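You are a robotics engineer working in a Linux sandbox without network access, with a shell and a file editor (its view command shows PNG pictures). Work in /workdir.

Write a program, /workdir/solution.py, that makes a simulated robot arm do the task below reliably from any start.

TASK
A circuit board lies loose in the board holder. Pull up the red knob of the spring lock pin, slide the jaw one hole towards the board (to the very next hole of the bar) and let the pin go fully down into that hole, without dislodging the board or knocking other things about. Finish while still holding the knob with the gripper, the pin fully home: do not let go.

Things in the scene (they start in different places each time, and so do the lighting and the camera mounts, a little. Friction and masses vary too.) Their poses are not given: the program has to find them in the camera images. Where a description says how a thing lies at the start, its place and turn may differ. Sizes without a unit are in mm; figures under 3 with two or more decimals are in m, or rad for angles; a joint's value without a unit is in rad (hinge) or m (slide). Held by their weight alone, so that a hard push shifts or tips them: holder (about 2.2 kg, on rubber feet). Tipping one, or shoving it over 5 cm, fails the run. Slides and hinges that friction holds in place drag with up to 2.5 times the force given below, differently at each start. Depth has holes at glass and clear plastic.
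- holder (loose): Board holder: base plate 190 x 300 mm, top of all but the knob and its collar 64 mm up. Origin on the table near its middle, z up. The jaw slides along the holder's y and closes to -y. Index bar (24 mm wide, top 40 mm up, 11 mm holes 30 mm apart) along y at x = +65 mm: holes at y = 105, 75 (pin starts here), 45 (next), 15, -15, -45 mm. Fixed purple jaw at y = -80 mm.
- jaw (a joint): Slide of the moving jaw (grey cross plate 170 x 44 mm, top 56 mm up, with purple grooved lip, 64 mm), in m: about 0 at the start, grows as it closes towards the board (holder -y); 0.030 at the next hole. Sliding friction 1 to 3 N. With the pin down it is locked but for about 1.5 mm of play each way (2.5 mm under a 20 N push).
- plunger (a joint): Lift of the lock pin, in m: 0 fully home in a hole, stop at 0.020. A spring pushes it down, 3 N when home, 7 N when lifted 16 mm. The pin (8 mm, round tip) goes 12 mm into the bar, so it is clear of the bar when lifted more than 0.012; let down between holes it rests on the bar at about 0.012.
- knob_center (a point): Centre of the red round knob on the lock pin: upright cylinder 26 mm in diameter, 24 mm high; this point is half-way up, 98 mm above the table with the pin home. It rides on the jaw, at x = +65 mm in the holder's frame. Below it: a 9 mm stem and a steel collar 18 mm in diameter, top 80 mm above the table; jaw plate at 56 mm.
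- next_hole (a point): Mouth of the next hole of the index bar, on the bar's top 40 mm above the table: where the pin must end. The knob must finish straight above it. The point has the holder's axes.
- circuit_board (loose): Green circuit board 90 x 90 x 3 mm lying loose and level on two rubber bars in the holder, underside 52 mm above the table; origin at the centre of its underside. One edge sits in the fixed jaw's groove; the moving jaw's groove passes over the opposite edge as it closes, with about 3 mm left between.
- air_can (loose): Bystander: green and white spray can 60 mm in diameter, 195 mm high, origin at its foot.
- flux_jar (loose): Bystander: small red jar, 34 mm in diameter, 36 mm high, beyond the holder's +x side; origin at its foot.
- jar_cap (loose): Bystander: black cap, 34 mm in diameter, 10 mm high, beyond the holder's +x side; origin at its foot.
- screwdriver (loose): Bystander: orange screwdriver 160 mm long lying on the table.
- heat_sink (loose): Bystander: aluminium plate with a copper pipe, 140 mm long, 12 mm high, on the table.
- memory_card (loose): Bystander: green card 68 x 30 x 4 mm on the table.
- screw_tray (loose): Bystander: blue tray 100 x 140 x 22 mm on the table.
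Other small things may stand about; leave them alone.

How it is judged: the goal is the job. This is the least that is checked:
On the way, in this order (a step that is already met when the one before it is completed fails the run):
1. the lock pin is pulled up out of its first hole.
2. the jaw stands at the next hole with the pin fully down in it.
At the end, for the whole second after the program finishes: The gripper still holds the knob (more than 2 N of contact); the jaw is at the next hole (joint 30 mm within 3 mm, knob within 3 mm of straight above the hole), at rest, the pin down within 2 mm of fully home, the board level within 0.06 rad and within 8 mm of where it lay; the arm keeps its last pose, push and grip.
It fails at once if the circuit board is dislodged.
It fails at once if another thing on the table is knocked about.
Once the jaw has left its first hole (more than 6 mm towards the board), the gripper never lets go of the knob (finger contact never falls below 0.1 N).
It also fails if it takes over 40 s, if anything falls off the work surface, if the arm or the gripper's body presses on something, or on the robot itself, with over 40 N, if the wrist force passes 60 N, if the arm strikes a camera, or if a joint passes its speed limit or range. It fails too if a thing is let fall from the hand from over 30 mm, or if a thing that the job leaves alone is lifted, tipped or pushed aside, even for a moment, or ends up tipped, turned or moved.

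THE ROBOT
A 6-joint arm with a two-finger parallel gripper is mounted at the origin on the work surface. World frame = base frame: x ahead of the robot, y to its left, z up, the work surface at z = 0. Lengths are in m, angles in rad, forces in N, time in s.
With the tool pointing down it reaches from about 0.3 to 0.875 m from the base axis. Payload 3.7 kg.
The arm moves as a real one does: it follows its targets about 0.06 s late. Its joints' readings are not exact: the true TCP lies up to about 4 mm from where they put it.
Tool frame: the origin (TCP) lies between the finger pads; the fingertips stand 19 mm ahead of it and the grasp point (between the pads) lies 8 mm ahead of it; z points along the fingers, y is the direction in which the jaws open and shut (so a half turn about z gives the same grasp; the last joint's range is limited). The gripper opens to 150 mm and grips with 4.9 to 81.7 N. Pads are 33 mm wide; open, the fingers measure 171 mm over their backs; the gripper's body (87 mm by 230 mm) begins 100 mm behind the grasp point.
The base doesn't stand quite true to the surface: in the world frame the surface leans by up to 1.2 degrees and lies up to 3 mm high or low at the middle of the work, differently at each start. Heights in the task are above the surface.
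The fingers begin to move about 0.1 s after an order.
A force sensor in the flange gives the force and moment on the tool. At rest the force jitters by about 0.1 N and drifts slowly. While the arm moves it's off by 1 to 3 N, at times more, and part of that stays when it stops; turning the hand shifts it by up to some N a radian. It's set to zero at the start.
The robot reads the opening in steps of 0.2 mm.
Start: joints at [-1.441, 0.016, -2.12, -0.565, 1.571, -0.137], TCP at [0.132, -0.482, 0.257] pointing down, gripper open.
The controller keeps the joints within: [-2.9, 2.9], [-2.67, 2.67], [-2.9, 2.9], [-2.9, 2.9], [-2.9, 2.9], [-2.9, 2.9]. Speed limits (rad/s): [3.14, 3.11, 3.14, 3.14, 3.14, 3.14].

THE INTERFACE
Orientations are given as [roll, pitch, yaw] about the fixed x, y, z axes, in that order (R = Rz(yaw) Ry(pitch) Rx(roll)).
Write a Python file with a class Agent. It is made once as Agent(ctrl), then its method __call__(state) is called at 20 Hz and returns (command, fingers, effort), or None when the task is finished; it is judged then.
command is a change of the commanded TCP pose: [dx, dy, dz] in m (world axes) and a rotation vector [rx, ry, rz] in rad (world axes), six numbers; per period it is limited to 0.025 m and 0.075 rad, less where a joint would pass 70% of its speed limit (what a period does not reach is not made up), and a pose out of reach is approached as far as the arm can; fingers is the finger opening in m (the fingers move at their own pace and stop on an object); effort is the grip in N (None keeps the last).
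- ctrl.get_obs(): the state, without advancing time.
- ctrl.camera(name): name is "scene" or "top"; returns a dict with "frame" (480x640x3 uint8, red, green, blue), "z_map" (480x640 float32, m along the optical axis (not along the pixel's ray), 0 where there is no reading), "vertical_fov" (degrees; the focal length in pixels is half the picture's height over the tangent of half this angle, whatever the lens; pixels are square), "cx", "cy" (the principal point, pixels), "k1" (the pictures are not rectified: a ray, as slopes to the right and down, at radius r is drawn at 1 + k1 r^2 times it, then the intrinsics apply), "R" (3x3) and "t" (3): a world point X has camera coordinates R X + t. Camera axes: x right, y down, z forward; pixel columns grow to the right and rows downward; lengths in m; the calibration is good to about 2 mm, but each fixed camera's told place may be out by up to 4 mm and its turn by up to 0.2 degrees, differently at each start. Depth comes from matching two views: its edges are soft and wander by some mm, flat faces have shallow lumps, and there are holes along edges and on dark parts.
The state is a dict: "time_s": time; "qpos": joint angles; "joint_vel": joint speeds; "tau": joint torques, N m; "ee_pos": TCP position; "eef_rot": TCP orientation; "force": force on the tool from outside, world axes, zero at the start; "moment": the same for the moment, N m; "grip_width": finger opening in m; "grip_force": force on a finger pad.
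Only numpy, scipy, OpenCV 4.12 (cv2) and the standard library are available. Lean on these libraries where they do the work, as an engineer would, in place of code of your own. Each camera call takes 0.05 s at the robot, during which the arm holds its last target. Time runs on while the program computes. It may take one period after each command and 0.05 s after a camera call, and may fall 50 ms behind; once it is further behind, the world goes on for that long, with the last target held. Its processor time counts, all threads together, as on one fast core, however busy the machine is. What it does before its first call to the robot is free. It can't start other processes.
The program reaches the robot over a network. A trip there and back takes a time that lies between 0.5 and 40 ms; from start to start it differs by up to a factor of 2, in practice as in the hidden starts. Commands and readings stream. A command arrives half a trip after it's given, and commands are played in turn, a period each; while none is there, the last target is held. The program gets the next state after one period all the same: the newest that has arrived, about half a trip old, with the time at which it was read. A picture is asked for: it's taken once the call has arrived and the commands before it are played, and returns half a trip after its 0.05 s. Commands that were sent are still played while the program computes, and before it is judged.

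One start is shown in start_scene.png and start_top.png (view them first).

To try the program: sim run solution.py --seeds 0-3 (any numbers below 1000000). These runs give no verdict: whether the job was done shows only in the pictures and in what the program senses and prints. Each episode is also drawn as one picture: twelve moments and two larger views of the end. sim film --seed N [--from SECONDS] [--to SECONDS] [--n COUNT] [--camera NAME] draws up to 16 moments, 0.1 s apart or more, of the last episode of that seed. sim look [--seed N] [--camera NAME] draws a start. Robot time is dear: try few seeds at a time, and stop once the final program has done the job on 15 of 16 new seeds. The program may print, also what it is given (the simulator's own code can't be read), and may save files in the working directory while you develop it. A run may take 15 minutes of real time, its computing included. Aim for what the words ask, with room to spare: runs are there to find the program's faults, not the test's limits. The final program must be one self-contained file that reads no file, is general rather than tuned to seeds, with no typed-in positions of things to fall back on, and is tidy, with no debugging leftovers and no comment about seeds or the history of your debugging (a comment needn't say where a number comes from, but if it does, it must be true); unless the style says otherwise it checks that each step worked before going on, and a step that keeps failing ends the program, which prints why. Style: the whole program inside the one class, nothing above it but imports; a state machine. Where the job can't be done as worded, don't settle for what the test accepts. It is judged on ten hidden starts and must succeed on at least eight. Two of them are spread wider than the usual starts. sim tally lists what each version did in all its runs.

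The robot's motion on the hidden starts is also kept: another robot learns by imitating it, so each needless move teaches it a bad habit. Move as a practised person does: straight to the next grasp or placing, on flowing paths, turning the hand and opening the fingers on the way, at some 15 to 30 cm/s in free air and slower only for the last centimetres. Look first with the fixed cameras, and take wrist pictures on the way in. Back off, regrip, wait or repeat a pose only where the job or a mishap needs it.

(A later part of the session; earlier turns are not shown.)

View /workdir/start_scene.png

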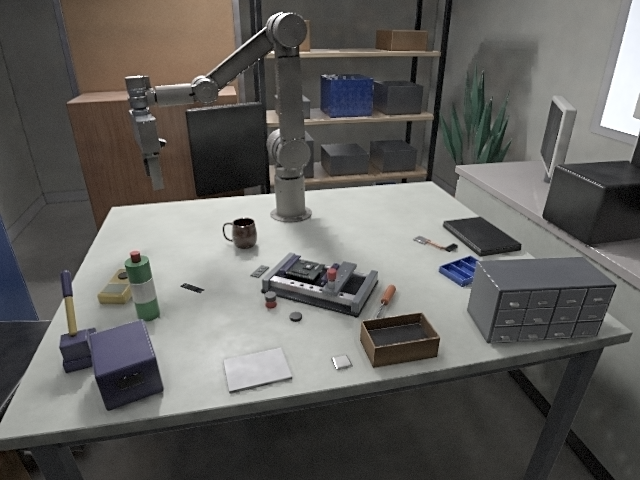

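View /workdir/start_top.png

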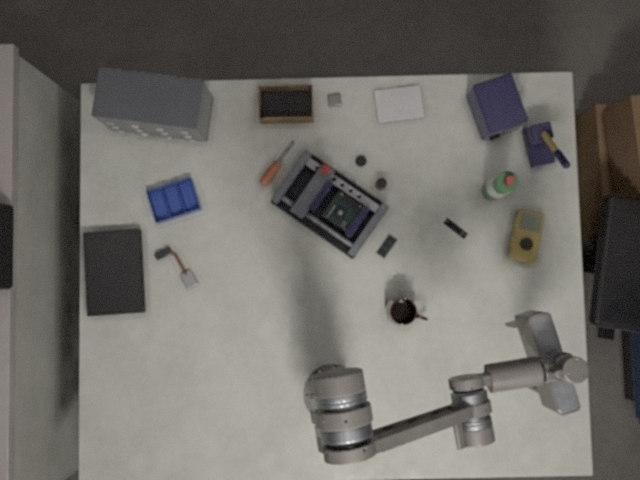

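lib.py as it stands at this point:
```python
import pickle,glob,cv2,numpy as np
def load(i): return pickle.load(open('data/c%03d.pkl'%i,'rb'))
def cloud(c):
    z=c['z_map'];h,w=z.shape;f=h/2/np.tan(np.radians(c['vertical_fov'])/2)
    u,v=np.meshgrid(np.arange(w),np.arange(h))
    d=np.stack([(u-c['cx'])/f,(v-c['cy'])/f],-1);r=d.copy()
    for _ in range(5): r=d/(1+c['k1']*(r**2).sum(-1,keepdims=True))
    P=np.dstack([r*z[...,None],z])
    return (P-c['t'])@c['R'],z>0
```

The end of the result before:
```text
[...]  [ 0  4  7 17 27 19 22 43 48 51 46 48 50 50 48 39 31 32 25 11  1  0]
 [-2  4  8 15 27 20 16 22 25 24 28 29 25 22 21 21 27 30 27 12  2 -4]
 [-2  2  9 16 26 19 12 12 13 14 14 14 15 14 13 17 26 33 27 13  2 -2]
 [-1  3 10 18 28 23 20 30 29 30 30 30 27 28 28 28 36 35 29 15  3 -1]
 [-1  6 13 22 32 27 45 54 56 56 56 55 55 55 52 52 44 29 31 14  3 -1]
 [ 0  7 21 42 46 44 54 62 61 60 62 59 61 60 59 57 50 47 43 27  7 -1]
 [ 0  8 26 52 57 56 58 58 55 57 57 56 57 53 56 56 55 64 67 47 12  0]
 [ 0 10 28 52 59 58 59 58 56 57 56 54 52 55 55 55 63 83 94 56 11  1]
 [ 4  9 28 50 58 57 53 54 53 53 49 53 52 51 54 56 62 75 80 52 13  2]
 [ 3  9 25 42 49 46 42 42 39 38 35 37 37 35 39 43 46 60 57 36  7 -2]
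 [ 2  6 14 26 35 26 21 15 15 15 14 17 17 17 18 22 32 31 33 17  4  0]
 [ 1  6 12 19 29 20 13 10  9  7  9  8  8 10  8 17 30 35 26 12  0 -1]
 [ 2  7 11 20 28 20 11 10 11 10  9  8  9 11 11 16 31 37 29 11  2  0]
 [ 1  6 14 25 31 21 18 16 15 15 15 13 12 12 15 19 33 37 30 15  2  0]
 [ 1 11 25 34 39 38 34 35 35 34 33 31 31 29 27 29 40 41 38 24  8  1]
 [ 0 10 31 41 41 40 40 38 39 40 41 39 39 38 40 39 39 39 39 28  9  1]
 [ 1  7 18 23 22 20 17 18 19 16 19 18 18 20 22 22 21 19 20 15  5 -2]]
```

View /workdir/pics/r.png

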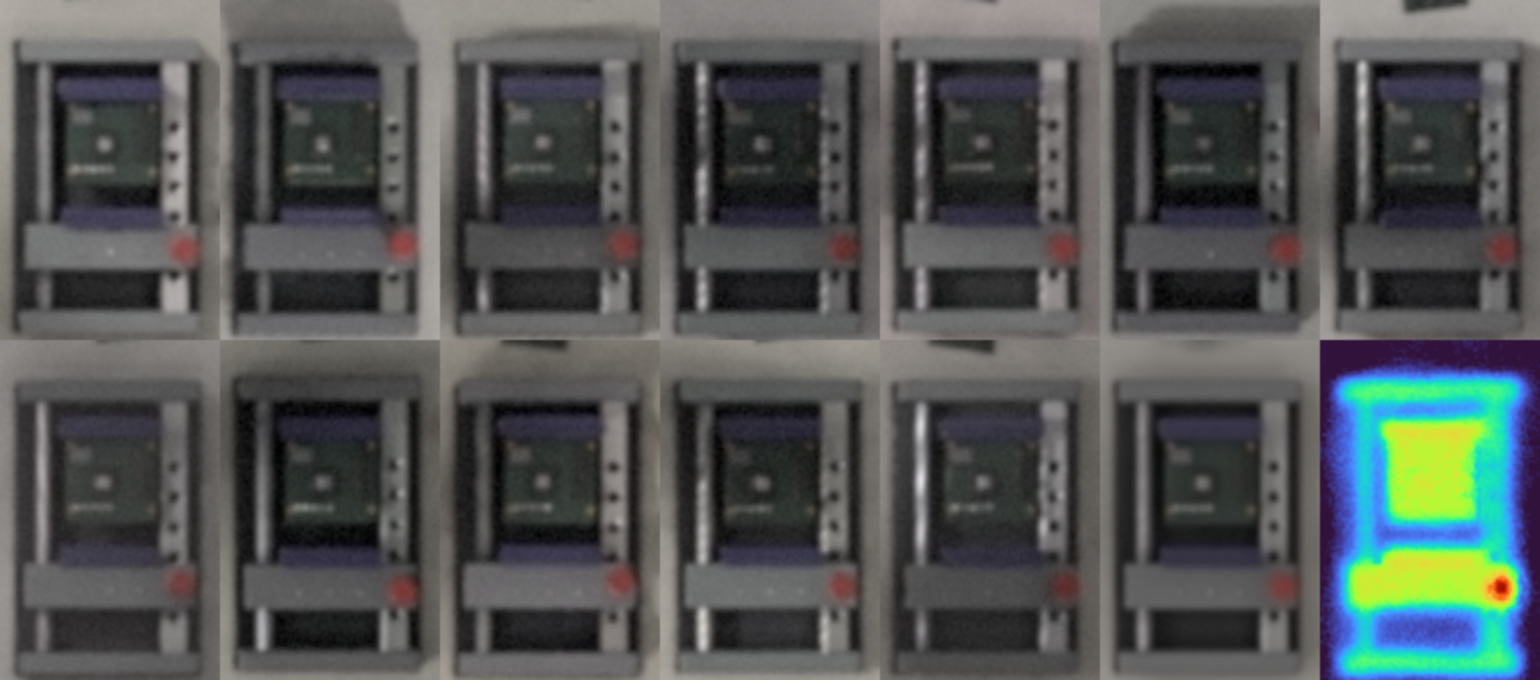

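```bash
cd /workdir; cat > solution.py <<'E'
import cv2
import numpy as np
from scipy.spatial.transform import Rotation


class Agent:
    """Moves the holder's jaw on by one hole: look, reach, grip, lift, slide, seat, hold.

    From the grip on, the hand is placed by an offset from the grasp in the holder's
    axes: x across the index bar, y along it (the jaw closes to -y), z up.
    """

    DT = 0.05

    # The holder (m).
    KNOB_XY = np.array([0.065, 0.075])
    KNOB_HEIGHT = 0.098
    KNOB_DIAMETER = 0.026
    PITCH = 0.030
    PIN_DEPTH = 0.012
    # Its relief as boxes, low to high: x from, x to, y from, y to, top.
    RELIEF = (
        (-0.095, 0.095, -0.135, 0.165, 0.012),
        (-0.072, -0.058, -0.130, 0.160, 0.035),
        (0.053, 0.077, -0.130, 0.160, 0.040),
        (-0.090, 0.090, -0.132, -0.110, 0.044),
        (-0.090, 0.090, 0.140, 0.162, 0.044),
        (-0.048, 0.048, -0.092, 0.012, 0.057),
        (-0.085, 0.085, 0.053, 0.097, 0.056),
        (-0.050, 0.050, 0.035, 0.060, 0.062),
    )

    # The motion (m, s, N).
    TCP_ABOVE_KNOB = 0.004
    OPENING = 0.060
    CRUISE = 0.29
    LIFT = 0.016
    TOUCH_GRIP = 5.0
    FIRM_GRIP = 40.0

    def __init__(self, ctrl):
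        self.ctrl = ctrl
        self.state = self.look
        self.ticks = 0
        self.tries = {}
        self.position = None
        self.rotation = None
        self.fingers = self.OPENING
        self.effort = self.TOUCH_GRIP
        self.forces = []
        self.tare = np.zeros(3)

    def __call__(self, obs):
        if self.position is None:
            self.position = np.array(obs["ee_pos"], float)
            self.rotation = Rotation.from_euler("xyz", obs["eef_rot"])
        self.obs = obs
        self.forces = self.forces[-2:] + [np.array(obs["force"], float)]
        position, rotation = self.position.copy(), self.rotation
        self.ticks += 1
        self.state()
        if self.state is None:
            return None
        turn = (self.rotation * rotation.inv()).as_rotvec()
        return np.r_[self.position - position, turn], self.fingers, self.effort

    # ---------------------------------------------------------------- bookkeeping

    def enter(self, state):
        self.state, self.ticks = state, 0

    def stop(self, reason):
        print(reason)
        self.state = None

    def may_retry(self, reason, limit):
        """Counts a mishap; ends the program once it has happened too often."""
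        self.tries[reason] = self.tries.get(reason, 0) + 1
        if self.tries[reason] > limit:
            self.stop("Giving up: " + reason)
            return False
        print("Trying again:", reason)
        return True

    def force(self):
        """Force on the tool since the last tare, in the holder's axes."""
        return (self.forces[-1] - self.tare) @ self.axes

    def measured(self):
        """Where the hand is, from the grasp, in the holder's axes."""
        return (self.obs["ee_pos"] - self.grasp_reading) @ self.axes

    def place(self):
        self.position = self.grasp + self.axes @ self.offset

    @staticmethod
    def ease(share):
        share = np.clip(share, 0.0, 1.0)
        return share * share * (3 - 2 * share)

    @staticmethod
    def excess(value, band):
        return value - np.clip(value, -band, band)

    # ---------------------------------------------------------------- perception

    @staticmethod
    def focal(view):
        return view["z_map"].shape[0] / 2 / np.tan(np.radians(view["vertical_fov"]) / 2)

    def project(self, view, points):
        local = points @ view["R"].T + view["t"]
        slopes = local[..., :2] / local[..., 2:]
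        slopes = slopes * (1 + view["k1"] * (slopes ** 2).sum(-1, keepdims=True))
        return slopes * self.focal(view) + (view["cx"], view["cy"])

    def rays(self, view, pixels):
        """The camera's place and the pixels' rays, scaled to unit depth."""
        drawn = (pixels - np.array([view["cx"], view["cy"]])) / self.focal(view)
        slopes = drawn
        for _ in range(4):
            slopes = drawn / (1 + view["k1"] * (slopes ** 2).sum(-1, keepdims=True))
        local = np.concatenate([slopes, np.ones_like(slopes[..., :1])], -1)
        return -view["t"] @ view["R"], local @ view["R"]

    def cloud(self, view, step):
        """World points of every step-th pixel; NaN where there is no depth."""
        depth = view["z_map"][::step, ::step]
        rows, cols = np.indices(depth.shape) * step
        eye, rays = self.rays(view, np.dstack([cols, rows]))
        return eye + rays * np.where(depth > 0, depth, np.nan)[..., None]

    @staticmethod
    def fit_table(cloud):
        """The surface in front of the robot as z = a x + b y + c."""
        points = cloud.reshape(-1, 3)
        near = np.hypot(points[:, 0], points[:, 1]) < 0.9
        points = points[near & (points[:, 0] > 0.15) & (abs(points[:, 2]) < 0.04)]
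        design = np.c_[points[:, :2], np.ones(len(points))]
        inliers = np.ones(len(points), bool)
        for tolerance in (0.02, 0.012, 0.009, 0.009):
            plane = np.linalg.lstsq(design[inliers], points[inliers, 2], rcond=None)[0]
            inliers = abs(design @ plane - points[:, 2]) < tolerance
        return plane

    @staticmethod
    def redness(view):
        """High on red; low on grey, orange and purple."""
        red, green, blue = cv2.split(view["frame"].astype(np.float32))
        return cv2.GaussianBlur(red - green - 2 * abs(green - blue), (0, 0), 1)

    def knob_near(self, view, redness, pixel, plane):
        """The knob's centre from the red blob near a pixel, or None without one."""
        size = 21
        grid = np.dstack(np.indices((size, size))[::-1]) - size // 2
        for _ in range(2):
            patch = cv2.getRectSubPix(redness, (size, size), tuple(map(float, pixel)))
            peak = patch.max()
            if peak < 12:
                return None
            weight = np.clip(patch - 0.4 * peak, 0, 0.3 * peak)
            pixel = pixel + (grid * weight[..., None]).sum((0, 1)) / weight.sum()
        eye, ray = self.rays(view, pixel)
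        normal = np.r_[-plane[:2], 1]
        return eye + ray * (plane[2] + self.KNOB_HEIGHT - normal @ eye) / (normal @ ray)

    def holder_pixels(self, view, knob, yaw, grid):
        """Pixels of a grid in the holder's frame, laid at about the height of its frame."""
        turn = Rotation.from_euler("z", yaw).as_matrix()[:, :2]
        points = knob - (0, 0, 0.053) + (grid - self.KNOB_XY) @ turn.T
        return self.project(view, points).astype(np.float32)

    @staticmethod
    def holder_grid(spacing):
        return np.dstack(np.meshgrid(np.arange(-0.115, 0.115, spacing),
                                     np.arange(-0.155, 0.185, spacing)))

    def match_relief(self, view, heights, knob):
        """How well the holder's relief fits round a knob candidate, and at which yaw."""
        grid = self.holder_grid(0.008)
        x, y = grid[..., 0], grid[..., 1]
        model = np.zeros(x.shape, np.float32)
        for x0, x1, y0, y1, top in self.RELIEF:
            model[(x > x0) & (x < x1) & (y > y0) & (y < y1)] = top
        model = cv2.GaussianBlur(model, (0, 0), 0.8)
        fits = []
        for yaw in np.radians(np.arange(-180, 180, 4)):
            pixels = self.holder_pixels(view, knob, yaw, grid)
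            seen = cv2.remap(heights, pixels / 2, None, cv2.INTER_LINEAR)
            fits.append((cv2.matchTemplate(seen, model, cv2.TM_CCOEFF_NORMED)[0, 0], yaw))
        return max(fits)

    def refine_yaw(self, view, knob, yaw):
        """The nearby yaw at which the holder's edges run straightest along its axes."""
        grey = cv2.cvtColor(view["frame"], cv2.COLOR_RGB2GRAY).astype(np.float32)
        grid = self.holder_grid(0.0025)

        def sharpness(angle):
            pixels = self.holder_pixels(view, knob, angle, grid)
            seen = cv2.remap(grey, pixels, None, cv2.INTER_LINEAR)
            return sum((np.diff(seen.mean(a)) ** 2).sum() * seen.shape[a] for a in (0, 1))

        for step in np.radians([1.0, 0.15]):
            yaw = max(yaw + step * np.arange(-5, 6), key=sharpness)
        return yaw

    def locate(self, top, scene):
        """The knob's centre and the holder's axes (as columns), or None."""
        cloud = self.cloud(top, 2)
        top_plane = self.fit_table(cloud[::3, ::3])
        scene_plane = self.fit_table(self.cloud(scene, 4))
        # The scene camera is the nearer one and gives the truer height.
        plane = 0.3 * top_plane + 0.7 * scene_plane
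        heights = cloud[..., 2] - cloud[..., :2] @ top_plane[:2] - top_plane[2]
        heights = np.nan_to_num(heights, nan=0.012).astype(np.float32)
        heights = cv2.medianBlur(heights, 3)

        redness = self.redness(top)
        candidates = redness[::2, ::2] * ((heights > 0.06) & (heights < 0.14))
        heights = np.clip(heights, 0, 0.065)
        for _ in range(5):
            _, _, _, spot = cv2.minMaxLoc(candidates)
            cv2.circle(candidates, spot, 8, 0, -1)
            knob = self.knob_near(top, redness, 2.0 * np.array(spot), plane)
            if knob is not None:
                fit, yaw = self.match_relief(top, heights, knob)
                if fit > 0.65:
                    break
        else:
            return None
        yaw = self.refine_yaw(top, knob, yaw)

        # The scene camera is good across its line of sight and poor along it.
        second = self.knob_near(scene, self.redness(scene), self.project(scene, knob), plane)
        if second is not None and np.linalg.norm(second - knob) < 0.025:
            sight = (knob + scene["t"] @ scene["R"]) * (1, 1, 0)
            sight /= np.linalg.norm(sight)
            gap = second - knob
            knob = knob + 0.55 * gap - 0.35 * (gap @ sight) * sight

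        lean = Rotation.from_rotvec([plane[1], -plane[0], 0])
        return knob, (lean * Rotation.from_euler("z", yaw)).as_matrix()

    # ---------------------------------------------------------------- planning

    def plan_reach(self):
        """One curve that stays high over the table and ends straight down on the knob."""
        up = self.axes[:, 2]
        start, mouth = self.position, self.grasp + 0.035 * up
        over = mouth + max(start[2] - mouth[2], 0.02) * up
        t = np.linspace(0, 1, 300)[:, None]
        curve = ((1 - t) ** 3 * start + 3 * (1 - t) ** 2 * t * (start + over) / 2
                 + 3 * (1 - t) * t ** 2 * over + t ** 3 * mouth)
        # Bow the curve outwards where it would pass too near the base.
        radius = np.linalg.norm(curve[:, :2], axis=1, keepdims=True)
        bow = np.sin(np.pi * t) ** 2
        least = min(0.36, radius[0, 0], radius[-1, 0])
        curve[:, :2] *= 1 + bow * np.max((least - radius[1:-1]) / bow[1:-1], initial=0) / radius
        curve = np.vstack([curve, np.linspace(mouth, self.grasp, 40)[1:]])

        done = np.r_[0, np.cumsum(np.linalg.norm(np.diff(curve, axis=0), axis=1))]
        left = done[-1] - done
        speed = np.minimum.reduce([np.full_like(done, self.CRUISE), np.sqrt(2 * 0.7 * done),
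                                   np.sqrt(2 * 0.3 * left), 0.03 + 1.8 * left])
        clock = np.r_[0, np.cumsum(2 * np.diff(done) / (speed[1:] + speed[:-1]))]
        ticks = np.linspace(0, clock[-1], int(np.ceil(clock[-1] / self.DT)) + 1)[1:]
        self.path = np.column_stack([np.interp(ticks, clock, column) for column in curve.T])

        # The fingers shut along the slide. Of the two such grasps, take the one that
        # leaves the last joint nearer the middle of its range.
        yaw = np.arctan2(self.axes[1, 0], self.axes[0, 0])
        swing = np.arctan2(self.grasp[1], self.grasp[0]) - np.arctan2(start[1], start[0])
        hand = self.rotation.as_euler("xyz")[2]
        turn = (yaw - hand - swing + np.pi / 2) % np.pi - np.pi / 2 + swing
        flip = 1 if np.cos(hand + turn - yaw) > 0 else -1
        goal = Rotation.from_matrix(self.axes * (flip, -flip, -1))
        self.first_rotation, self.turn = self.rotation, turn
        self.tilt = (goal * (Rotation.from_euler("z", turn) * self.rotation).inv()).as_rotvec()

    # ---------------------------------------------------------------- states

    def look(self):
        found = self.locate(self.ctrl.camera("top"), self.ctrl.camera("scene"))
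        if found is None:
            self.may_retry("the holder and its knob are not in the pictures", 4)
            return
        knob, self.axes = found
        self.grasp = knob + self.TCP_ABOVE_KNOB * self.axes[:, 2]
        self.plan_reach()
        self.enter(self.reach)

    def reach(self):
        self.position = self.path[min(self.ticks, len(self.path)) - 1].copy()
        share = self.ease(self.ticks / (0.75 * len(self.path)))
        self.rotation = (Rotation.from_rotvec(share * self.tilt)
                         * Rotation.from_euler("z", share * self.turn) * self.first_rotation)
        if self.ticks >= len(self.path):
            self.offset = np.zeros(3)
            self.enter(self.grip)

    def grip(self):
        self.fingers = 0.0
        width = self.obs["grip_width"]
        if self.ticks <= 5:
            self.tare = np.mean(self.forces[-2:], axis=0)
            return
        f = self.force()
        self.offset[1] += 0.00008 * self.excess(f[1], 1.0)
        self.place()
        if self.ticks == 40:
            self.effort = self.FIRM_GRIP
        if self.ticks > 55:
            self.grasp = self.position.copy()
            self.grasp_reading = self.obs["ee_pos"].copy()
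            self.offset = np.zeros(3)
            self.enter(self.lift)

    def lift(self):
        self.offset[2] = self.LIFT * self.ease(self.ticks / 12)
        self.place()
        if self.ticks > 20:
            self.enter(self.slide)

    def slide(self):
        self.offset[1] = -self.PITCH * self.ease(self.ticks / 16)
        self.offset[0] += 0.00002 * self.excess(self.force()[0], 2.0)
        self.place()
        if self.ticks > 24:
            self.enter(self.seat)

    def seat(self):
        f = self.force()
        self.offset[:2] += 0.00002 * self.excess(f[:2], 2.0)
        if f[2] < 5:
            self.offset[2] -= 0.0006 if self.offset[2] > 0.002 else 0.0002
        self.place()
        if self.ticks > 60:
            self.stop("done")
E
cat > wrap.txt <<'E'

import pickle as _p, os as _o, time as _t
_A=Agent
class Agent(_A):
    def __call__(s,obs):
        if not hasattr(s,'_L'): s._L=[]; s._k=len(_o.listdir('/workdir/logs')); s._views=[]
        n=s.state.__name__
        t=_t.process_time();r=super().__call__(obs);t=_t.process_time()-t
        s._L.append(dict(obs,state=n,cmd=s.position.copy(),cpu=t,tare=s.tare.copy(),fingers=s.fingers,effort=s.effort))
        if r is None or obs['time_s']>38:
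            _p.dump(dict(L=s._L,axes=getattr(s,'axes',None),views=s._views,knob=getattr(s,'_knob',None)),open('/workdir/logs/l%03d.pkl'%s._k,'wb'));print('log',s._k)
        return r
    def locate(s,a,b):
        s._views=(a,b);r=super().locate(a,b);s._knob=r and r[0].copy();return r
E
mkdir -p logs
cat > dev.sh <<'E'
cat solution.py wrap.txt $2 > dev.py; sim run dev.py --seeds $1
E
cat > show.py <<'E'
import sys,pickle,numpy as np
np.set_printoptions(precision=2,suppress=True,floatmode='fixed',linewidth=200,sign=' ')
d=pickle.load(open('logs/l%03d.pkl'%int(sys.argv[1]),'rb'));L=d['L'];A=d['axes']
k=[i for i,l in enumerate(L) if l['state']=='grip'][0];g=L[k-1]['cmd']
for i,l in enumerate(L):
    if i<k-14 and i%6 and i>2: continue
    print('%.2f %-6s'%(l['time_s'],l['state']),'c',(l['cmd']-g)@A*1e3,'m',(l['ee_pos']-g)@A*1e3,'F',(l['force']-l['tare'])@A,'w %.1f g %.1f'%(l['grip_width']*1e3,l['grip_force']),'cpu %.2f'%l['cpu'] if l['cpu']>.01 else '')
E
cat > off.py <<'E'
from lib import *
import time,solution
a=solution.Agent(None);mr=a.match_relief
def m(*x):
    r=mr(*x);print('  fit %.2f %.0f'%(r[0],np.degrees(r[1])),end=' ');return r
a.match_relief=m
for i in range(12):
    d=load(i);t=time.process_time();k,A=a.locate(d['top'][0],d['scene'][0]);t=time.process_time()-t
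    a.position=d['st']['ee_pos'];a.rotation=solution.Rotation.from_euler('xyz',d['st']['eef_rot']);a.axes=A;a.grasp=k+[0,0,.004];a.plan_reach()
    print(i,k.round(4),np.degrees(np.arctan2(A[1,0],A[0,0])).round(1),round(t,3),len(a.path),np.degrees(a.turn).round(),np.hypot(*a.path[:,:2].T).min().round(3))
E
python3 off.py && sh dev.sh 0-0 && python3 show.py 0
```

```text
  fit 0.95 -40 0 [ 0.5845 -0.0744  0.1043] -37.7 0.108 68 37.0 0.447
  fit 0.92 36 1 [0.5338 0.1489 0.095 ] 37.5 0.112 78 112.0 0.371
  fit 0.92 12 2 [0.5451 0.0315 0.0964] 11.1 0.126 72 86.0 0.404
  fit 0.95 -12 3 [0.5476 0.0483 0.1015] -9.6 0.148 73 65.0 0.401
  fit 0.94 -12 4 [0.574  0.0667 0.1026] -9.5 0.125 75 65.0 0.406
  fit 0.94 0 5 [0.6601 0.1133 0.1012] -1.7 0.137 81 73.0 0.419
  fit 0.95 -4 6 [0.5131 0.0955 0.1071] -4.7 0.113 74 70.0 0.376
  fit 0.94 4 7 [ 0.5393 -0.0654  0.0987] 4.2 0.112 67 79.0 0.432
  fit 0.95 44 8 [0.3819 0.3185 0.0967] 45.0 0.123 89 120.0 0.36
  fit 0.93 16 9 [ 0.5305 -0.0446  0.0958] 18.7 0.126 67 93.0 0.422
  fit 0.93 -12 10 [0.5015 0.0075 0.0995] -12.1 0.125 69 63.0 0.395
  fit 0.95 -4 11 [0.6789 0.0156 0.0974] -1.7 0.131 77 73.0 0.446
seed 0: ran (13.03 s)
  peaks (forces smoothed over 0.04 s; joint_speed as a share of its limit): {'wrist_N': 10.18, 'joint_speed': 0.21}
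  printed:
    done
    log 0
seed 0 drawn, picture: /workdir/pics/film_13_0.png
1 run
0.00 look   c [-110.78 -597.62  153.21] m [-110.78 -597.62  153.21] F [ 0.00  0.00  0.00] w 149.9 g 0.0 cpu 0.16
0.20 reach  c [-110.49 -596.02  153.20] m [-110.79 -597.60  153.17] F [-0.15 -0.24 -0.32] w 149.9 g 0.0 
0.25 reach  c [-110.14 -594.14  153.18] m [-110.78 -597.62  153.20] F [ 0.05 -0.26  0.03] w 149.9 g 0.0 
0.45 reach  c [-105.09 -566.91  152.97] m [-109.00 -589.12  153.11] F [-0.18 -1.21  0.44] w 128.0 g 0.0 
0.75 reach  c [ -90.16 -486.37  152.14] m [ -96.88 -524.98  153.38] F [-1.52 -2.67  0.86] w 75.1 g 0.0 
1.05 reach  c [ -74.38 -401.22  150.46] m [ -81.05 -439.16  152.48] F [-1.43 -1.03  0.04] w 60.1 g 0.0 
1.35 reach  c [ -58.60 -316.12  147.14] m [ -66.10 -353.78  150.08] F [-3.01 -1.40 -1.60] w 59.9 g 0.0 
1.65 reach  c [ -42.85 -231.18  140.96] m [ -50.97 -268.77  145.15] F [-3.15 -1.24  0.86] w 59.9 g 0.0 
1.95 reach  c [ -27.21 -146.77  129.58] m [ -35.35 -184.22  136.64] F [-2.26 -2.07 -0.62] w 59.9 g 0.0 
2.25 reach  c [-12.01 -64.76 107.15] m [ -19.79 -100.75  120.63] F [-3.60 -3.68  1.27] w 59.9 g 0.0 
2.55 reach  c [ -2.31 -12.49  71.42] m [ -6.72 -29.59  89.54] F [-4.11 -3.87  0.14] w 59.9 g 0.0 
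2.85 reach  c [-0.00 -0.02 36.48] m [-0.84 -1.41 52.38] F [-3.53 -4.59  0.66] w 59.9 g 0.0 
2.90 reach  c [-0.00 -0.00 31.93] m [-0.64 -0.24 46.66] F [-3.43 -4.01  0.49] w 59.9 g 0.0 
2.95 reach  c [  0.00   0.00  27.76] m [-0.59  0.30 41.29] F [-4.02 -3.61  0.74] w 59.9 g 0.0 
3.00 reach  c [-0.00 -0.00 23.95] m [-0.58  0.41 36.39] F [-3.89 -5.23  0.30] w 59.9 g 0.0 
3.05 reach  c [  0.00   0.00  20.47] m [-0.55  0.36 31.91] F [-3.65 -4.34  0.60] w 59.9 g 0.0 
3.10 reach  c [  0.00   0.00  17.29] m [-0.47  0.33 27.83] F [-4.29 -3.29  0.50] w 59.9 g 0.0 
3.15 reach  c [-0.00 -0.00 14.38] m [-0.37  0.34 24.06] F [-3.98 -4.22 -0.35] w 59.9 g 0.0 
3.20 reach  c [-0.00 -0.00 11.72] m [-0.29  0.34 20.57] F [-4.31 -4.77  0.26] w 59.9 g 0.0 
3.25 reach  c [-0.00  0.00  9.29] m [-0.20  0.35 17.38] F [-3.95 -4.29  0.76] w 59.9 g 0.0 
3.30 reach  c [ 0.00  0.00  7.06] m [-0.12  0.33 14.49] F [-4.22 -4.29 -0.08] w 59.9 g 0.0 
3.35 reach  c [-0.00 -0.00  5.03] m [-0.02  0.21 11.81] F [-4.08 -4.86  0.58] w 59.9 g 0.0 
3.40 reach  c [-0.00 -0.00  3.17] m [ 0.07  0.10  9.39] F [-4.55 -4.68  0.62] w 59.9 g 0.0 
3.45 reach  c [ 0.00  0.00  1.52] m [ 0.17 -0.02  7.22] F [-4.65 -4.40  0.70] w 59.9 g 0.0 
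3.50 reach  c [-0.00 -0.00  0.58] m [ 0.23 -0.10  5.23] F [-4.64 -3.69  0.08] w 59.9 g 0.0 
3.55 reach  c [ 0.00  0.00  0.00] m [ 0.28 -0.16  3.42] F [-4.13 -4.25 -0.09] w 59.9 g 0.0 
3.60 grip   c [ 0.00  0.00  0.00] m [ 0.24 -0.26  1.85] F [-0.28 -0.06 -0.23] w 59.9 g 0.0 
3.65 grip   c [ 0.00  0.00  0.00] m [ 0.14 -0.36  0.77] F [ 0.14  0.00  0.09] w 59.9 g 0.0 
3.70 grip   c [ 0.00  0.00  0.00] m [ 0.14 -0.40  0.35] F [ 0.01  0.05  0.09] w 59.9 g 0.0 
3.75 grip   c [ 0.00  0.00  0.00] m [ 0.19 -0.40  0.36] F [ 0.10  0.10 -0.00] w 59.2 g 0.0 
3.80 grip   c [ 0.00  0.00  0.00] m [ 0.22 -0.40  0.38] F [-0.05 -0.06  0.08] w 54.0 g 0.0 
3.85 grip   c [ 0.00  0.00  0.00] m [ 0.22 -0.40  0.38] F [-0.18 -0.14  0.18] w 46.4 g 0.0 
3.90 grip   c [ 0.00  0.00  0.00] m [ 0.22 -0.42  0.37] F [ 0.14 -0.27 -0.01] w 38.0 g 0.0 
3.95 grip   c [ 0.00  0.00  0.00] m [ 0.23 -0.43  0.36] F [-0.97  0.75  0.60] w 29.3 g 1.4 
4.00 grip   c [ 0.00 -0.08 -0.00] m [ 0.27 -0.66  0.32] F [-0.32 -2.00  0.45] w 25.8 g 5.0 
4.05 grip   c [-0.00 -0.09  0.00] m [ 0.29 -0.65  0.34] F [-0.45 -1.14  0.24] w 25.8 g 5.0 
4.10 grip   c [ 0.00 -0.10  0.00] m [ 0.28 -0.66  0.34] F [-0.51 -1.05  0.47] w 25.8 g 5.0 
4.15 grip   c [ 0.00 -0.10  0.00] m [ 0.28 -0.68  0.32] F [-1.03 -0.71  0.56] w 25.8 g 5.0 
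4.20 grip   c [ 0.00 -0.10  0.00] m [ 0.29 -0.67  0.34] F [-0.72 -0.75  0.58] w 25.8 g 5.0 
4.25 grip   c [ 0.00 -0.10  0.00] m [ 0.27 -0.67  0.33] F [-0.68 -0.66  0.52] w 25.8 g 5.0 
4.30 grip   c [ 0.00 -0.10  0.00] m [ 0.26 -0.65  0.33] F [-0.63 -0.87  0.60] w 25.8 g 5.0 
4.35 grip   c [ 0.00 -0.10  0.00] m [ 0.28 -0.67  0.33] F [-0.49 -1.00  0.67] w 25.8 g 5.0 
4.40 grip   c [ 0.00 -0.10  0.00] m [ 0.27 -0.65  0.31] F [-0.75 -0.93  0.67] w 25.8 g 5.0 
4.45 grip   c [ 0.00 -0.10  0.00] m [ 0.28 -0.65  0.36] F [-0.51 -0.85 -0.74] w 25.8 g 5.0 
4.50 grip   c [ 0.00 -0.10  0.00] m [ 0.27 -0.66  0.37] F [-0.25 -0.83 -1.22] w 25.8 g 5.0 
4.55 grip   c [ 0.00 -0.10  0.00] m [ 0.27 -0.67  0.37] F [-0.38 -0.78 -1.41] w 25.8 g 5.0 
4.60 grip   c [ 0.00 -0.10  0.00] m [ 0.27 -0.67  0.39] F [-0.27 -0.86 -1.99] w 25.8 g 5.0 
4.65 grip   c [ 0.00 -0.10  0.00] m [ 0.27 -0.67  0.40] F [-0.27 -0.80 -2.39] w 25.8 g 5.0 
4.70 grip   c [ 0.00 -0.10  0.00] m [ 0.26 -0.66  0.40] F [-0.44 -0.93 -2.65] w 25.8 g 5.0 
4.75 grip   c [ 0.00 -0.12 -0.00] m [ 0.25 -0.67  0.40] F [-0.00 -1.31 -2.74] w 25.8 g 5.0 
4.80 grip   c [ 0.00 -0.12 -0.00] m [ 0.25 -0.66  0.41] F [-0.12 -0.99 -3.43] w 25.8 g 5.0 
4.85 grip   c [ 0.00 -0.15 -0.00] m [ 0.27 -0.67  0.43] F [-0.08 -1.42 -3.42] w 25.8 g 5.0 
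4.90 grip   c [-0.00 -0.17  0.00] m [ 0.27 -0.65  0.47] F [-0.49 -1.20 -3.43] w 25.8 g 5.0 
4.95 grip   c [ 0.00 -0.19 -0.00] m [ 0.28 -0.66  0.49] F [-0.80 -1.24 -3.45] w 25.8 g 5.0 
5.00 grip   c [-0.00 -0.23  0.00] m [ 0.28 -0.67  0.53] F [-1.30 -1.51 -3.29] w 25.8 g 5.0 
5.05 grip   c [ 0.00 -0.27  0.00] m [ 0.26 -0.65  0.53] F [-1.11 -1.52 -3.32] w 25.8 g 5.0 
5.10 grip   c [-0.00 -0.30  0.00] m [ 0.27 -0.64  0.58] F [-0.96 -1.41 -3.56] w 25.8 g 5.0 
5.15 grip   c [ 0.00 -0.34  0.00] m [ 0.27 -0.67  0.60] F [-1.13 -1.41 -3.55] w 25.8 g 5.0 
5.20 grip   c [ 0.00 -0.36  0.00] m [ 0.27 -0.68  0.60] F [-1.02 -1.34 -3.68] w 25.8 g 5.0 
5.25 grip   c [-0.00 -0.41 -0.00] m [ 0.28 -0.68  0.64] F [-0.81 -1.59 -3.41] w 25.8 g 5.0 
5.30 grip   c [-0.00 -0.41 -0.00] m [ 0.25 -0.67  0.65] F [-0.83 -0.81 -3.62] w 25.8 g 5.0 
5.35 grip   c [-0.00 -0.41 -0.00] m [ 0.27 -0.69  0.67] F [-0.87 -0.51 -3.02] w 25.8 g 5.0 
5.40 grip   c [-0.00 -0.41 -0.00] m [ 0.26 -0.67  0.69] F [-0.98 -0.67 -3.61] w 25.8 g 5.0 
5.45 grip   c [-0.00 -0.41 -0.00] m [ 0.27 -0.69  0.69] F [-0.84 -0.71 -3.32] w 25.8 g 5.0 
5.50 grip   c [-0.00 -0.41 -0.00] m [ 0.26 -0.68  0.69] F [-0.82 -0.86 -3.71] w 25.8 g 5.0 
5.55 grip   c [-0.00 -0.41 -0.00] m [ 0.25 -0.69  0.68] F [-0.56 -0.79 -3.13] w 25.8 g 5.0 
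5.60 grip   c [-0.00 -0.45 -0.00] m [ 0.27 -0.70  0.69] F [-0.63 -1.53 -3.57] w 25.4 g 40.0 
5.65 grip   c [-0.00 -0.46 -0.00] m [ 0.27 -0.70  0.69] F [-0.69 -1.02 -3.27] w 25.2 g 40.0 
5.70 grip   c [-0.00 -0.46 -0.00] m [ 0.26 -0.71  0.68] F [-0.90 -0.84 -3.43] w 25.2 g 40.0 
5.75 grip   c [-0.00 -0.46 -0.00] m [ 0.28 -0.71  0.70] F [-0.78 -0.37 -3.56] w 25.2 g 40.0 
5.80 grip   c [-0.00 -0.46 -0.00] m [ 0.28 -0.71  0.69] F [-0.93 -0.32 -3.53] w 25.2 g 40.0 
5.85 grip   c [-0.00 -0.46 -0.00] m [ 0.27 -0.70  0.69] F [-0.79 -0.39 -3.42] w 25.2 g 40.0 
5.90 grip   c [-0.00 -0.46 -0.00] m [ 0.27 -0.72  0.68] F [-0.63 -0.25 -3.33] w 25.2 g 40.0 
5.95 grip   c [-0.00 -0.46 -0.00] m [ 0.27 -0.71  0.69] F [-0.50 -0.25 -3.45] w 25.2 g 40.0 
6.00 grip   c [-0.00 -0.46 -0.00] m [ 0.27 -0.70  0.69] F [-0.44 -0.09 -3.25] w 25.2 g 40.0 
6.05 grip   c [-0.00 -0.46 -0.00] m [ 0.26 -0.70  0.69] F [-0.67 -0.48 -3.28] w 25.2 g 40.0 
6.10 grip   c [-0.00 -0.46 -0.00] m [ 0.27 -0.70  0.69] F [-0.85 -0.10 -3.21] w 25.2 g 40.0 
6.15 grip   c [-0.00 -0.46 -0.00] m [ 0.26 -0.71  0.68] F [-0.47 -0.28 -3.54] w 25.2 g 40.0 
6.20 grip   c [-0.00 -0.46 -0.00] m [ 0.26 -0.71  0.68] F [-0.76 -0.23 -3.31] w 25.2 g 40.0 
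6.25 grip   c [-0.00 -0.46 -0.00] m [ 0.27 -0.71  0.69] F [-0.85 -0.29 -3.35] w 25.2 g 40.0 
6.30 grip   c [-0.00 -0.46 -0.00] m [ 0.28 -0.72  0.69] F [-0.80 -0.38 -3.40] w 25.2 g 40.0 
6.35 grip   c [-0.00 -0.46 -0.00] m [ 0.27 -0.71  0.70] F [-0.80 -0.16 -3.20] w 25.2 g 40.0 
6.40 lift   c [-0.00 -0.46  0.31] m [ 0.27 -0.72  0.68] F [-0.80 -0.35 -3.45] w 25.2 g 40.0 
6.45 lift   c [-0.00 -0.46  1.19] m [ 0.27 -0.70  0.69] F [-0.93 -0.16 -3.42] w 25.2 g 40.0 
6.50 lift   c [-0.00 -0.46  2.50] m [ 0.29 -0.73  0.78] F [-1.50 -0.24 -3.57] w 25.2 g 40.0 
6.55 lift   c [-0.00 -0.46  4.15] m [ 0.28 -0.71  1.16] F [-1.69 -0.72 -3.88] w 25.2 g 40.0 
6.60 lift   c [-0.00 -0.46  6.02] m [ 0.21 -0.75  2.01] F [ 1.71  1.01 -4.26] w 25.2 g 40.0 
6.65 lift   c [-0.00 -0.46  8.00] m [ 0.19 -0.75  3.45] F [ 1.79  1.85 -4.99] w 25.2 g 40.0 
6.70 lift   c [ 0.00 -0.46  9.98] m [ 0.19 -0.74  5.26] F [ 1.74  2.30 -5.05] w 25.2 g 40.0 
6.75 lift   c [-0.00 -0.46 11.85] m [ 0.17 -0.76  7.25] F [ 1.10  1.64 -5.53] w 25.2 g 40.0 
6.80 lift   c [-0.00 -0.46 13.50] m [ 0.16 -0.75  9.35] F [ 0.71  1.23 -6.38] w 25.2 g 40.0 
6.85 lift   c [-0.00 -0.46 14.81] m [ 0.15 -0.75 11.37] F [ 1.50  1.95 -6.50] w 25.2 g 40.0 
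6.90 lift   c [-0.00 -0.46 15.69] m [ 0.13 -0.76 13.20] F [ 0.60  1.28 -5.99] w 25.2 g 40.0 
6.95 lift   c [-0.00 -0.46 16.00] m [ 0.13 -0.75 14.78] F [ 0.48  1.41 -6.96] w 25.2 g 40.0 
7.00 lift   c [-0.00 -0.46 16.00] m [ 0.12 -0.75 15.96] F [ 0.19  1.63 -7.73] w 25.2 g 40.0 
7.05 lift   c [-0.00 -0.46 16.00] m [ 0.11 -0.75 16.65] F [ 0.52  1.04 -7.76] w 25.2 g 40.0 
7.10 lift   c [-0.00 -0.46 16.00] m [ 0.10 -0.75 16.83] F [ 0.18  1.61 -8.00] w 25.2 g 40.0 
7.15 lift   c [-0.00 -0.46 16.00] m [ 0.12 -0.76 16.85] F [ 0.35  1.50 -8.30] w 25.2 g 40.0 
7.20 lift   c [-0.00 -0.46 16.00] m [ 0.12 -0.77 16.84] F [ 0.30  1.95 -8.33] w 25.2 g 40.0 
7.25 lift   c [-0.00 -0.46 16.00] m [ 0.12 -0.77 16.83] F [ 0.32  1.69 -8.33] w 25.2 g 40.0 
7.30 lift   c [-0.00 -0.46 16.00] m [ 0.12 -0.77 16.83] F [ 0.12  1.92 -8.21] w 25.2 g 40.0 
7.35 lift   c [-0.00 -0.46 16.00] m [ 0.12 -0.77 16.82] F [-0.38  2.09 -7.96] w 25.2 g 40.0 
7.40 lift   c [-0.00 -0.46 16.00] m [ 0.13 -0.77 16.84] F [-0.35  1.66 -8.10] w 25.2 g 40.0 
7.45 slide  c [-0.00 -0.79 16.00] m [ 0.14 -0.77 16.84] F [-0.43  1.73 -8.04] w 25.2 g 40.0 
7.50 slide  c [-0.00 -1.75 16.00] m [ 0.14 -0.77 16.85] F [-0.59  1.56 -8.16] w 25.2 g 40.0 
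7.55 slide  c [ 0.00 -3.22 16.00] m [ 0.15 -0.79 16.84] F [-1.41  2.73 -8.02] w 25.2 g 40.0 
7.60 slide  c [-0.02 -5.14 16.00] m [ 0.20 -0.97 16.80] F [-3.18  3.75 -8.13] w 25.2 g 40.0 
7.65 slide  c [-0.02 -7.41 16.00] m [ 0.16 -1.84 16.47] F [-0.80  3.71 -7.97] w 25.2 g 40.0 
7.70 slide  c [-0.02 -9.95 16.00] m [ 0.17 -3.46 16.18] F [-1.39  4.45 -8.02] w 25.2 g 40.0 
7.75 slide  c [ -0.02 -12.66  16.00] m [ 0.17 -5.61 16.11] F [-1.29  4.26 -7.62] w 25.2 g 40.0 
7.80 slide  c [ -0.02 -15.46  16.00] m [ 0.17 -8.19 16.13] F [-1.04  4.89 -7.47] w 25.2 g 40.0 
7.85 slide  c [ -0.02 -18.25  16.00] m [  0.18 -10.97  16.23] F [-0.66  4.49 -7.24] w 25.2 g 40.0 
7.90 slide  c [ -0.02 -20.96  16.00] m [  0.18 -13.88  16.34] F [-1.55  4.74 -7.17] w 25.2 g 40.0 
7.95 slide  c [ -0.02 -23.50  16.00] m [  0.19 -16.82  16.42] F [-1.61  4.07 -7.33] w 25.2 g 40.0 
8.00 slide  c [ -0.02 -25.77  16.00] m [  0.20 -19.68  16.50] F [-1.72  3.67 -7.39] w 25.2 g 40.0 
8.05 slide  c [ -0.02 -27.69  16.00] m [  0.19 -22.41  16.53] F [-1.73  4.56 -8.03] w 25.2 g 40.0 
8.10 slide  c [ -0.02 -29.17  16.00] m [  0.19 -24.90  16.55] F [-1.56  4.48 -7.19] w 25.2 g 40.0 
8.15 slide  c [ -0.02 -30.12  16.00] m [  0.20 -27.10  16.58] F [-1.94  3.35 -7.50] w 25.2 g 40.0 
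8.20 slide  c [ -0.02 -30.46  16.00] m [  0.20 -28.92  16.58] F [-2.00  3.48 -7.41] w 25.2 g 40.0 
8.25 slide  c [ -0.02 -30.46  16.00] m [  0.21 -30.23  16.59] F [-1.65  2.94 -7.17] w 25.2 g 40.0 
8.30 slide  c [ -0.02 -30.46  16.00] m [  0.22 -30.99  16.59] F [-1.82  3.25 -7.46] w 25.2 g 40.0 
8.35 slide  c [ -0.03 -30.46  16.00] m [  0.21 -31.17  16.58] F [-2.34  2.94 -6.83] w 25.2 g 40.0 
8.40 slide  c [ -0.04 -30.46  16.00] m [  0.22 -31.18  16.59] F [-2.24  2.95 -7.27] w 25.2 g 40.0 
8.45 slide  c [ -0.05 -30.46  16.00] m [  0.22 -31.18  16.59] F [-2.56  3.25 -6.91] w 25.2 g 40.0 
8.50 slide  c [ -0.06 -30.46  16.00] m [  0.22 -31.18  16.60] F [-2.53  3.26 -7.23] w 25.2 g 40.0 
8.55 slide  c [ -0.08 -30.46  16.00] m [  0.24 -31.17  16.61] F [-2.94  2.84 -7.30] w 25.2 g 40.0 
8.60 slide  c [ -0.09 -30.46  16.00] m [  0.23 -31.18  16.60] F [-2.91  2.87 -7.06] w 25.2 g 40.0 
8.65 slide  c [ -0.11 -30.46  16.00] m [  0.23 -31.17  16.61] F [-2.84  2.72 -7.32] w 25.2 g 40.0 
8.70 seat   c [ -0.13 -30.44  15.40] m [  0.23 -31.17  16.59] F [-3.11  2.87 -7.25] w 25.2 g 40.0 
8.75 seat   c [ -0.16 -30.43  14.80] m [  0.24 -31.17  16.61] F [-3.44  2.59 -7.40] w 25.2 g 40.0 
8.80 seat   c [ -0.22 -30.43  14.20] m [  0.27 -31.17  16.63] F [-5.02  1.94 -7.13] w 25.2 g 40.0 
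8.85 seat   c [ -0.29 -30.43  13.60] m [  0.27 -31.16  16.51] F [-5.52  1.85 -7.22] w 25.2 g 40.0 
8.90 seat   c [ -0.35 -30.43  13.00] m [  0.26 -31.16  16.09] F [-4.90  1.55 -7.21] w 25.2 g 40.0 
8.95 seat   c [ -0.41 -30.43  12.40] m [  0.27 -31.16  15.57] F [-5.01  1.10 -6.93] w 25.2 g 40.0 
9.00 seat   c [ -0.46 -30.43  11.80] m [  0.27 -31.15  14.98] F [-4.47  1.02 -6.46] w 25.2 g 40.0 
9.05 seat   c [ -0.51 -30.43  11.20] m [  0.26 -31.14  14.31] F [-4.31  0.41 -6.71] w 25.2 g 40.0 
9.10 seat   c [ -0.55 -30.43  10.60] m [  0.27 -31.13  13.62] F [-4.30  0.61 -6.52] w 25.2 g 40.0 
9.15 seat   c [ -0.58 -30.43  10.00] m [  0.26 -31.12  12.93] F [-3.63  0.64 -6.18] w 25.2 g 40.0 
9.20 seat   c [ -0.61 -30.43   9.40] m [  0.25 -31.12  12.26] F [-3.18  0.19 -6.10] w 25.2 g 40.0 
9.25 seat   c [ -0.63 -30.43   8.80] m [  0.25 -31.12  11.59] F [-3.23  0.08 -5.53] w 25.2 g 40.0 
9.30 seat   c [ -0.65 -30.43   8.20] m [  0.24 -31.13  10.95] F [-2.73 -0.17 -5.59] w 25.2 g 40.0 
9.35 seat   c [ -0.65 -30.43   7.60] m [  0.26 -31.11  10.35] F [-2.21  0.05 -5.55] w 25.2 g 40.0 
9.40 seat   c [ -0.66 -30.43   7.00] m [  0.24 -31.11   9.71] F [-2.26 -0.48 -5.29] w 25.2 g 40.0 
9.45 seat   c [ -0.66 -30.43   6.40] m [  0.27 -31.09   9.13] F [-2.13 -0.63 -5.26] w 25.2 g 40.0 
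9.50 seat   c [ -0.66 -30.43   5.80] m [  0.26 -31.10   8.51] F [-1.92 -0.93 -5.42] w 25.2 g 40.0 
9.55 seat   c [ -0.66 -30.43   5.20] m [  0.25 -31.10   7.90] F [-1.42 -0.96 -5.14] w 25.2 g 40.0 
9.60 seat   c [ -0.66 -30.43   4.60] m [  0.25 -31.09   7.30] F [-0.94 -1.25 -4.37] w 25.2 g 40.0 
9.65 seat   c [ -0.66 -30.43   4.00] m [  0.25 -31.08   6.69] F [-0.73 -1.82 -4.39] w 25.2 g 40.0 
9.70 seat   c [ -0.66 -30.43   3.40] m [  0.26 -31.08   6.10] F [-0.71 -1.80 -4.44] w 25.2 g 40.0 
9.75 seat   c [ -0.66 -30.43   2.80] m [  0.26 -31.08   5.49] F [-0.49 -2.24 -4.35] w 25.2 g 40.0 
9.80 seat   c [ -0.66 -30.43   2.20] m [  0.25 -31.08   4.89] F [-0.40 -1.77 -4.20] w 25.2 g 40.0 
9.85 seat   c [ -0.66 -30.43   1.60] m [  0.26 -31.07   4.29] F [-0.01 -1.72 -3.47] w 25.2 g 40.0 
9.90 seat   c [ -0.66 -30.43   1.40] m [  0.26 -31.07   3.69] F [-0.34 -2.04 -3.74] w 25.2 g 40.0 
9.95 seat   c [ -0.66 -30.43   1.20] m [  0.25 -31.08   3.09] F [ 0.23 -2.13 -3.30] w 25.2 g 40.0 
10.00 seat   c [ -0.66 -30.44   1.00] m [  0.24 -31.06   2.58] F [ 1.13 -2.26 -3.63] w 25.2 g 40.0 
10.05 seat   c [ -0.66 -30.45   0.80] m [  0.25 -31.08   2.29] F [ 0.84 -2.57 -3.64] w 25.2 g 40.0 
10.10 seat   c [ -0.66 -30.47   0.60] m [  0.26 -31.06   2.14] F [ 1.12 -2.75 -3.15] w 25.2 g 40.0 
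10.15 seat   c [ -0.66 -30.48   0.40] m [  0.24 -31.06   2.00] F [ 1.33 -2.55 -3.37] w 25.2 g 40.0 
10.20 seat   c [ -0.66 -30.50   0.20] m [  0.25 -31.05   1.87] F [ 1.65 -2.96 -3.28] w 25.2 g 40.0 
10.25 seat   c [ -0.66 -30.52   0.00] m [  0.24 -31.06   1.67] F [ 1.74 -3.22 -2.97] w 25.2 g 40.0 
10.30 seat   c [ -0.65 -30.55  -0.20] m [  0.22 -31.04   1.46] F [ 2.61 -3.26 -2.97] w 25.2 g 40.0 
10.35 seat   c [ -0.63 -30.57  -0.40] m [  0.22 -31.05   1.27] F [ 2.92 -3.42 -3.20] w 25.2 g 40.0 
10.40 seat   c [ -0.61 -30.60  -0.60] m [  0.22 -31.04   1.04] F [ 2.81 -3.27 -3.01] w 25.2 g 40.0 
10.45 seat   c [ -0.59 -30.62  -0.80] m [  0.22 -31.04   0.85] F [ 3.09 -3.21 -3.23] w 25.2 g 40.0 
10.50 seat   c [ -0.56 -30.65  -1.00] m [  0.22 -31.03   0.63] F [ 3.48 -3.18 -2.76] w 25.2 g 40.0 
10.55 seat   c [ -0.53 -30.67  -1.20] m [  0.20 -31.00   0.42] F [ 3.74 -3.14 -2.88] w 25.2 g 40.0 
10.60 seat   c [ -0.53 -30.69  -1.40] m [  0.25 -30.91   0.31] F [ 2.02 -3.17  0.89] w 25.2 g 40.0 
10.65 seat   c [ -0.53 -30.72  -1.60] m [  0.31 -30.71   0.31] F [ 0.73 -3.24  2.69] w 25.2 g 40.0 
10.70 seat   c [ -0.53 -30.74  -1.80] m [  0.31 -30.64   0.24] F [-0.50 -3.18  4.79] w 25.2 g 40.0 
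10.75 seat   c [ -0.53 -30.77  -1.80] m [  0.34 -30.56   0.18] F [-2.32 -3.56  7.08] w 25.2 g 40.0 
10.80 seat   c [ -0.56 -30.81  -1.80] m [  0.38 -30.47   0.15] F [-3.53 -3.61  9.07] w 25.2 g 40.0 
10.85 seat   c [ -0.60 -30.83  -1.80] m [  0.40 -30.40   0.15] F [-3.98 -3.39  9.70] w 25.2 g 40.0 
10.90 seat   c [ -0.64 -30.86  -1.80] m [  0.39 -30.40   0.14] F [-3.75 -3.15 10.01] w 25.2 g 40.0 
10.95 seat   c [ -0.67 -30.88  -1.80] m [  0.40 -30.41   0.16] F [-3.55 -3.21  9.78] w 25.2 g 40.0 
11.00 seat   c [ -0.69 -30.90  -1.80] m [  0.37 -30.41   0.13] F [-3.19 -2.94  9.48] w 25.2 g 40.0 
11.05 seat   c [ -0.72 -30.92  -1.80] m [  0.38 -30.40   0.15] F [-3.17 -3.01  9.68] w 25.2 g 40.0 
11.10 seat   c [ -0.73 -30.94  -1.80] m [  0.37 -30.42   0.14] F [-2.85 -3.20  9.71] w 25.2 g 40.0 
11.15 seat   c [ -0.75 -30.96  -1.80] m [  0.36 -30.40   0.15] F [-2.95 -2.95  9.33] w 25.2 g 40.0 
11.20 seat   c [ -0.77 -30.98  -1.80] m [  0.37 -30.41   0.14] F [-2.75 -2.85  9.60] w 25.2 g 40.0 
11.25 seat   c [ -0.78 -31.00  -1.80] m [  0.37 -30.41   0.15] F [-2.64 -2.98  9.47] w 25.2 g 40.0 
11.30 seat   c [ -0.79 -31.02  -1.80] m [  0.37 -30.40   0.15] F [-2.57 -2.86  9.61] w 25.2 g 40.0 
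11.35 seat   c [ -0.80 -31.03  -1.80] m [  0.36 -30.41   0.15] F [-2.57 -2.83  9.42] w 25.2 g 40.0 
11.40 seat   c [ -0.81 -31.05  -1.80] m [  0.37 -30.43   0.15] F [-2.54 -2.99  9.81] w 25.2 g 40.0 
11.45 seat   c [ -0.83 -31.07  -1.80] m [  0.34 -30.39   0.15] F [-2.62 -2.80  9.46] w 25.2 g 40.0 
11.50 seat   c [ -0.84 -31.08  -1.80] m [  0.35 -30.39   0.16] F [-2.51 -2.70  9.28] w 25.2 g 40.0 
11.55 seat   c [ -0.84 -31.09  -1.80] m [  0.35 -30.40   0.15] F [-2.23 -2.37  9.54] w 25.2 g 40.0 
11.60 seat   c [ -0.85 -31.11  -1.80] m [  0.35 -30.40   0.16] F [-2.30 -2.79  9.38] w 25.2 g 40.0 
11.65 seat   c [ -0.85 -31.12  -1.80] m [  0.35 -30.41   0.16] F [-2.34 -2.52  9.50] w 25.2 g 40.0 
11.70 seat   c [ -0.86 -31.13  -1.80] m [  0.34 -30.41   0.14] F [-2.12 -2.71  9.12] w 25.2 g 40.0
```

View /workdir/pics/film_13_0.png

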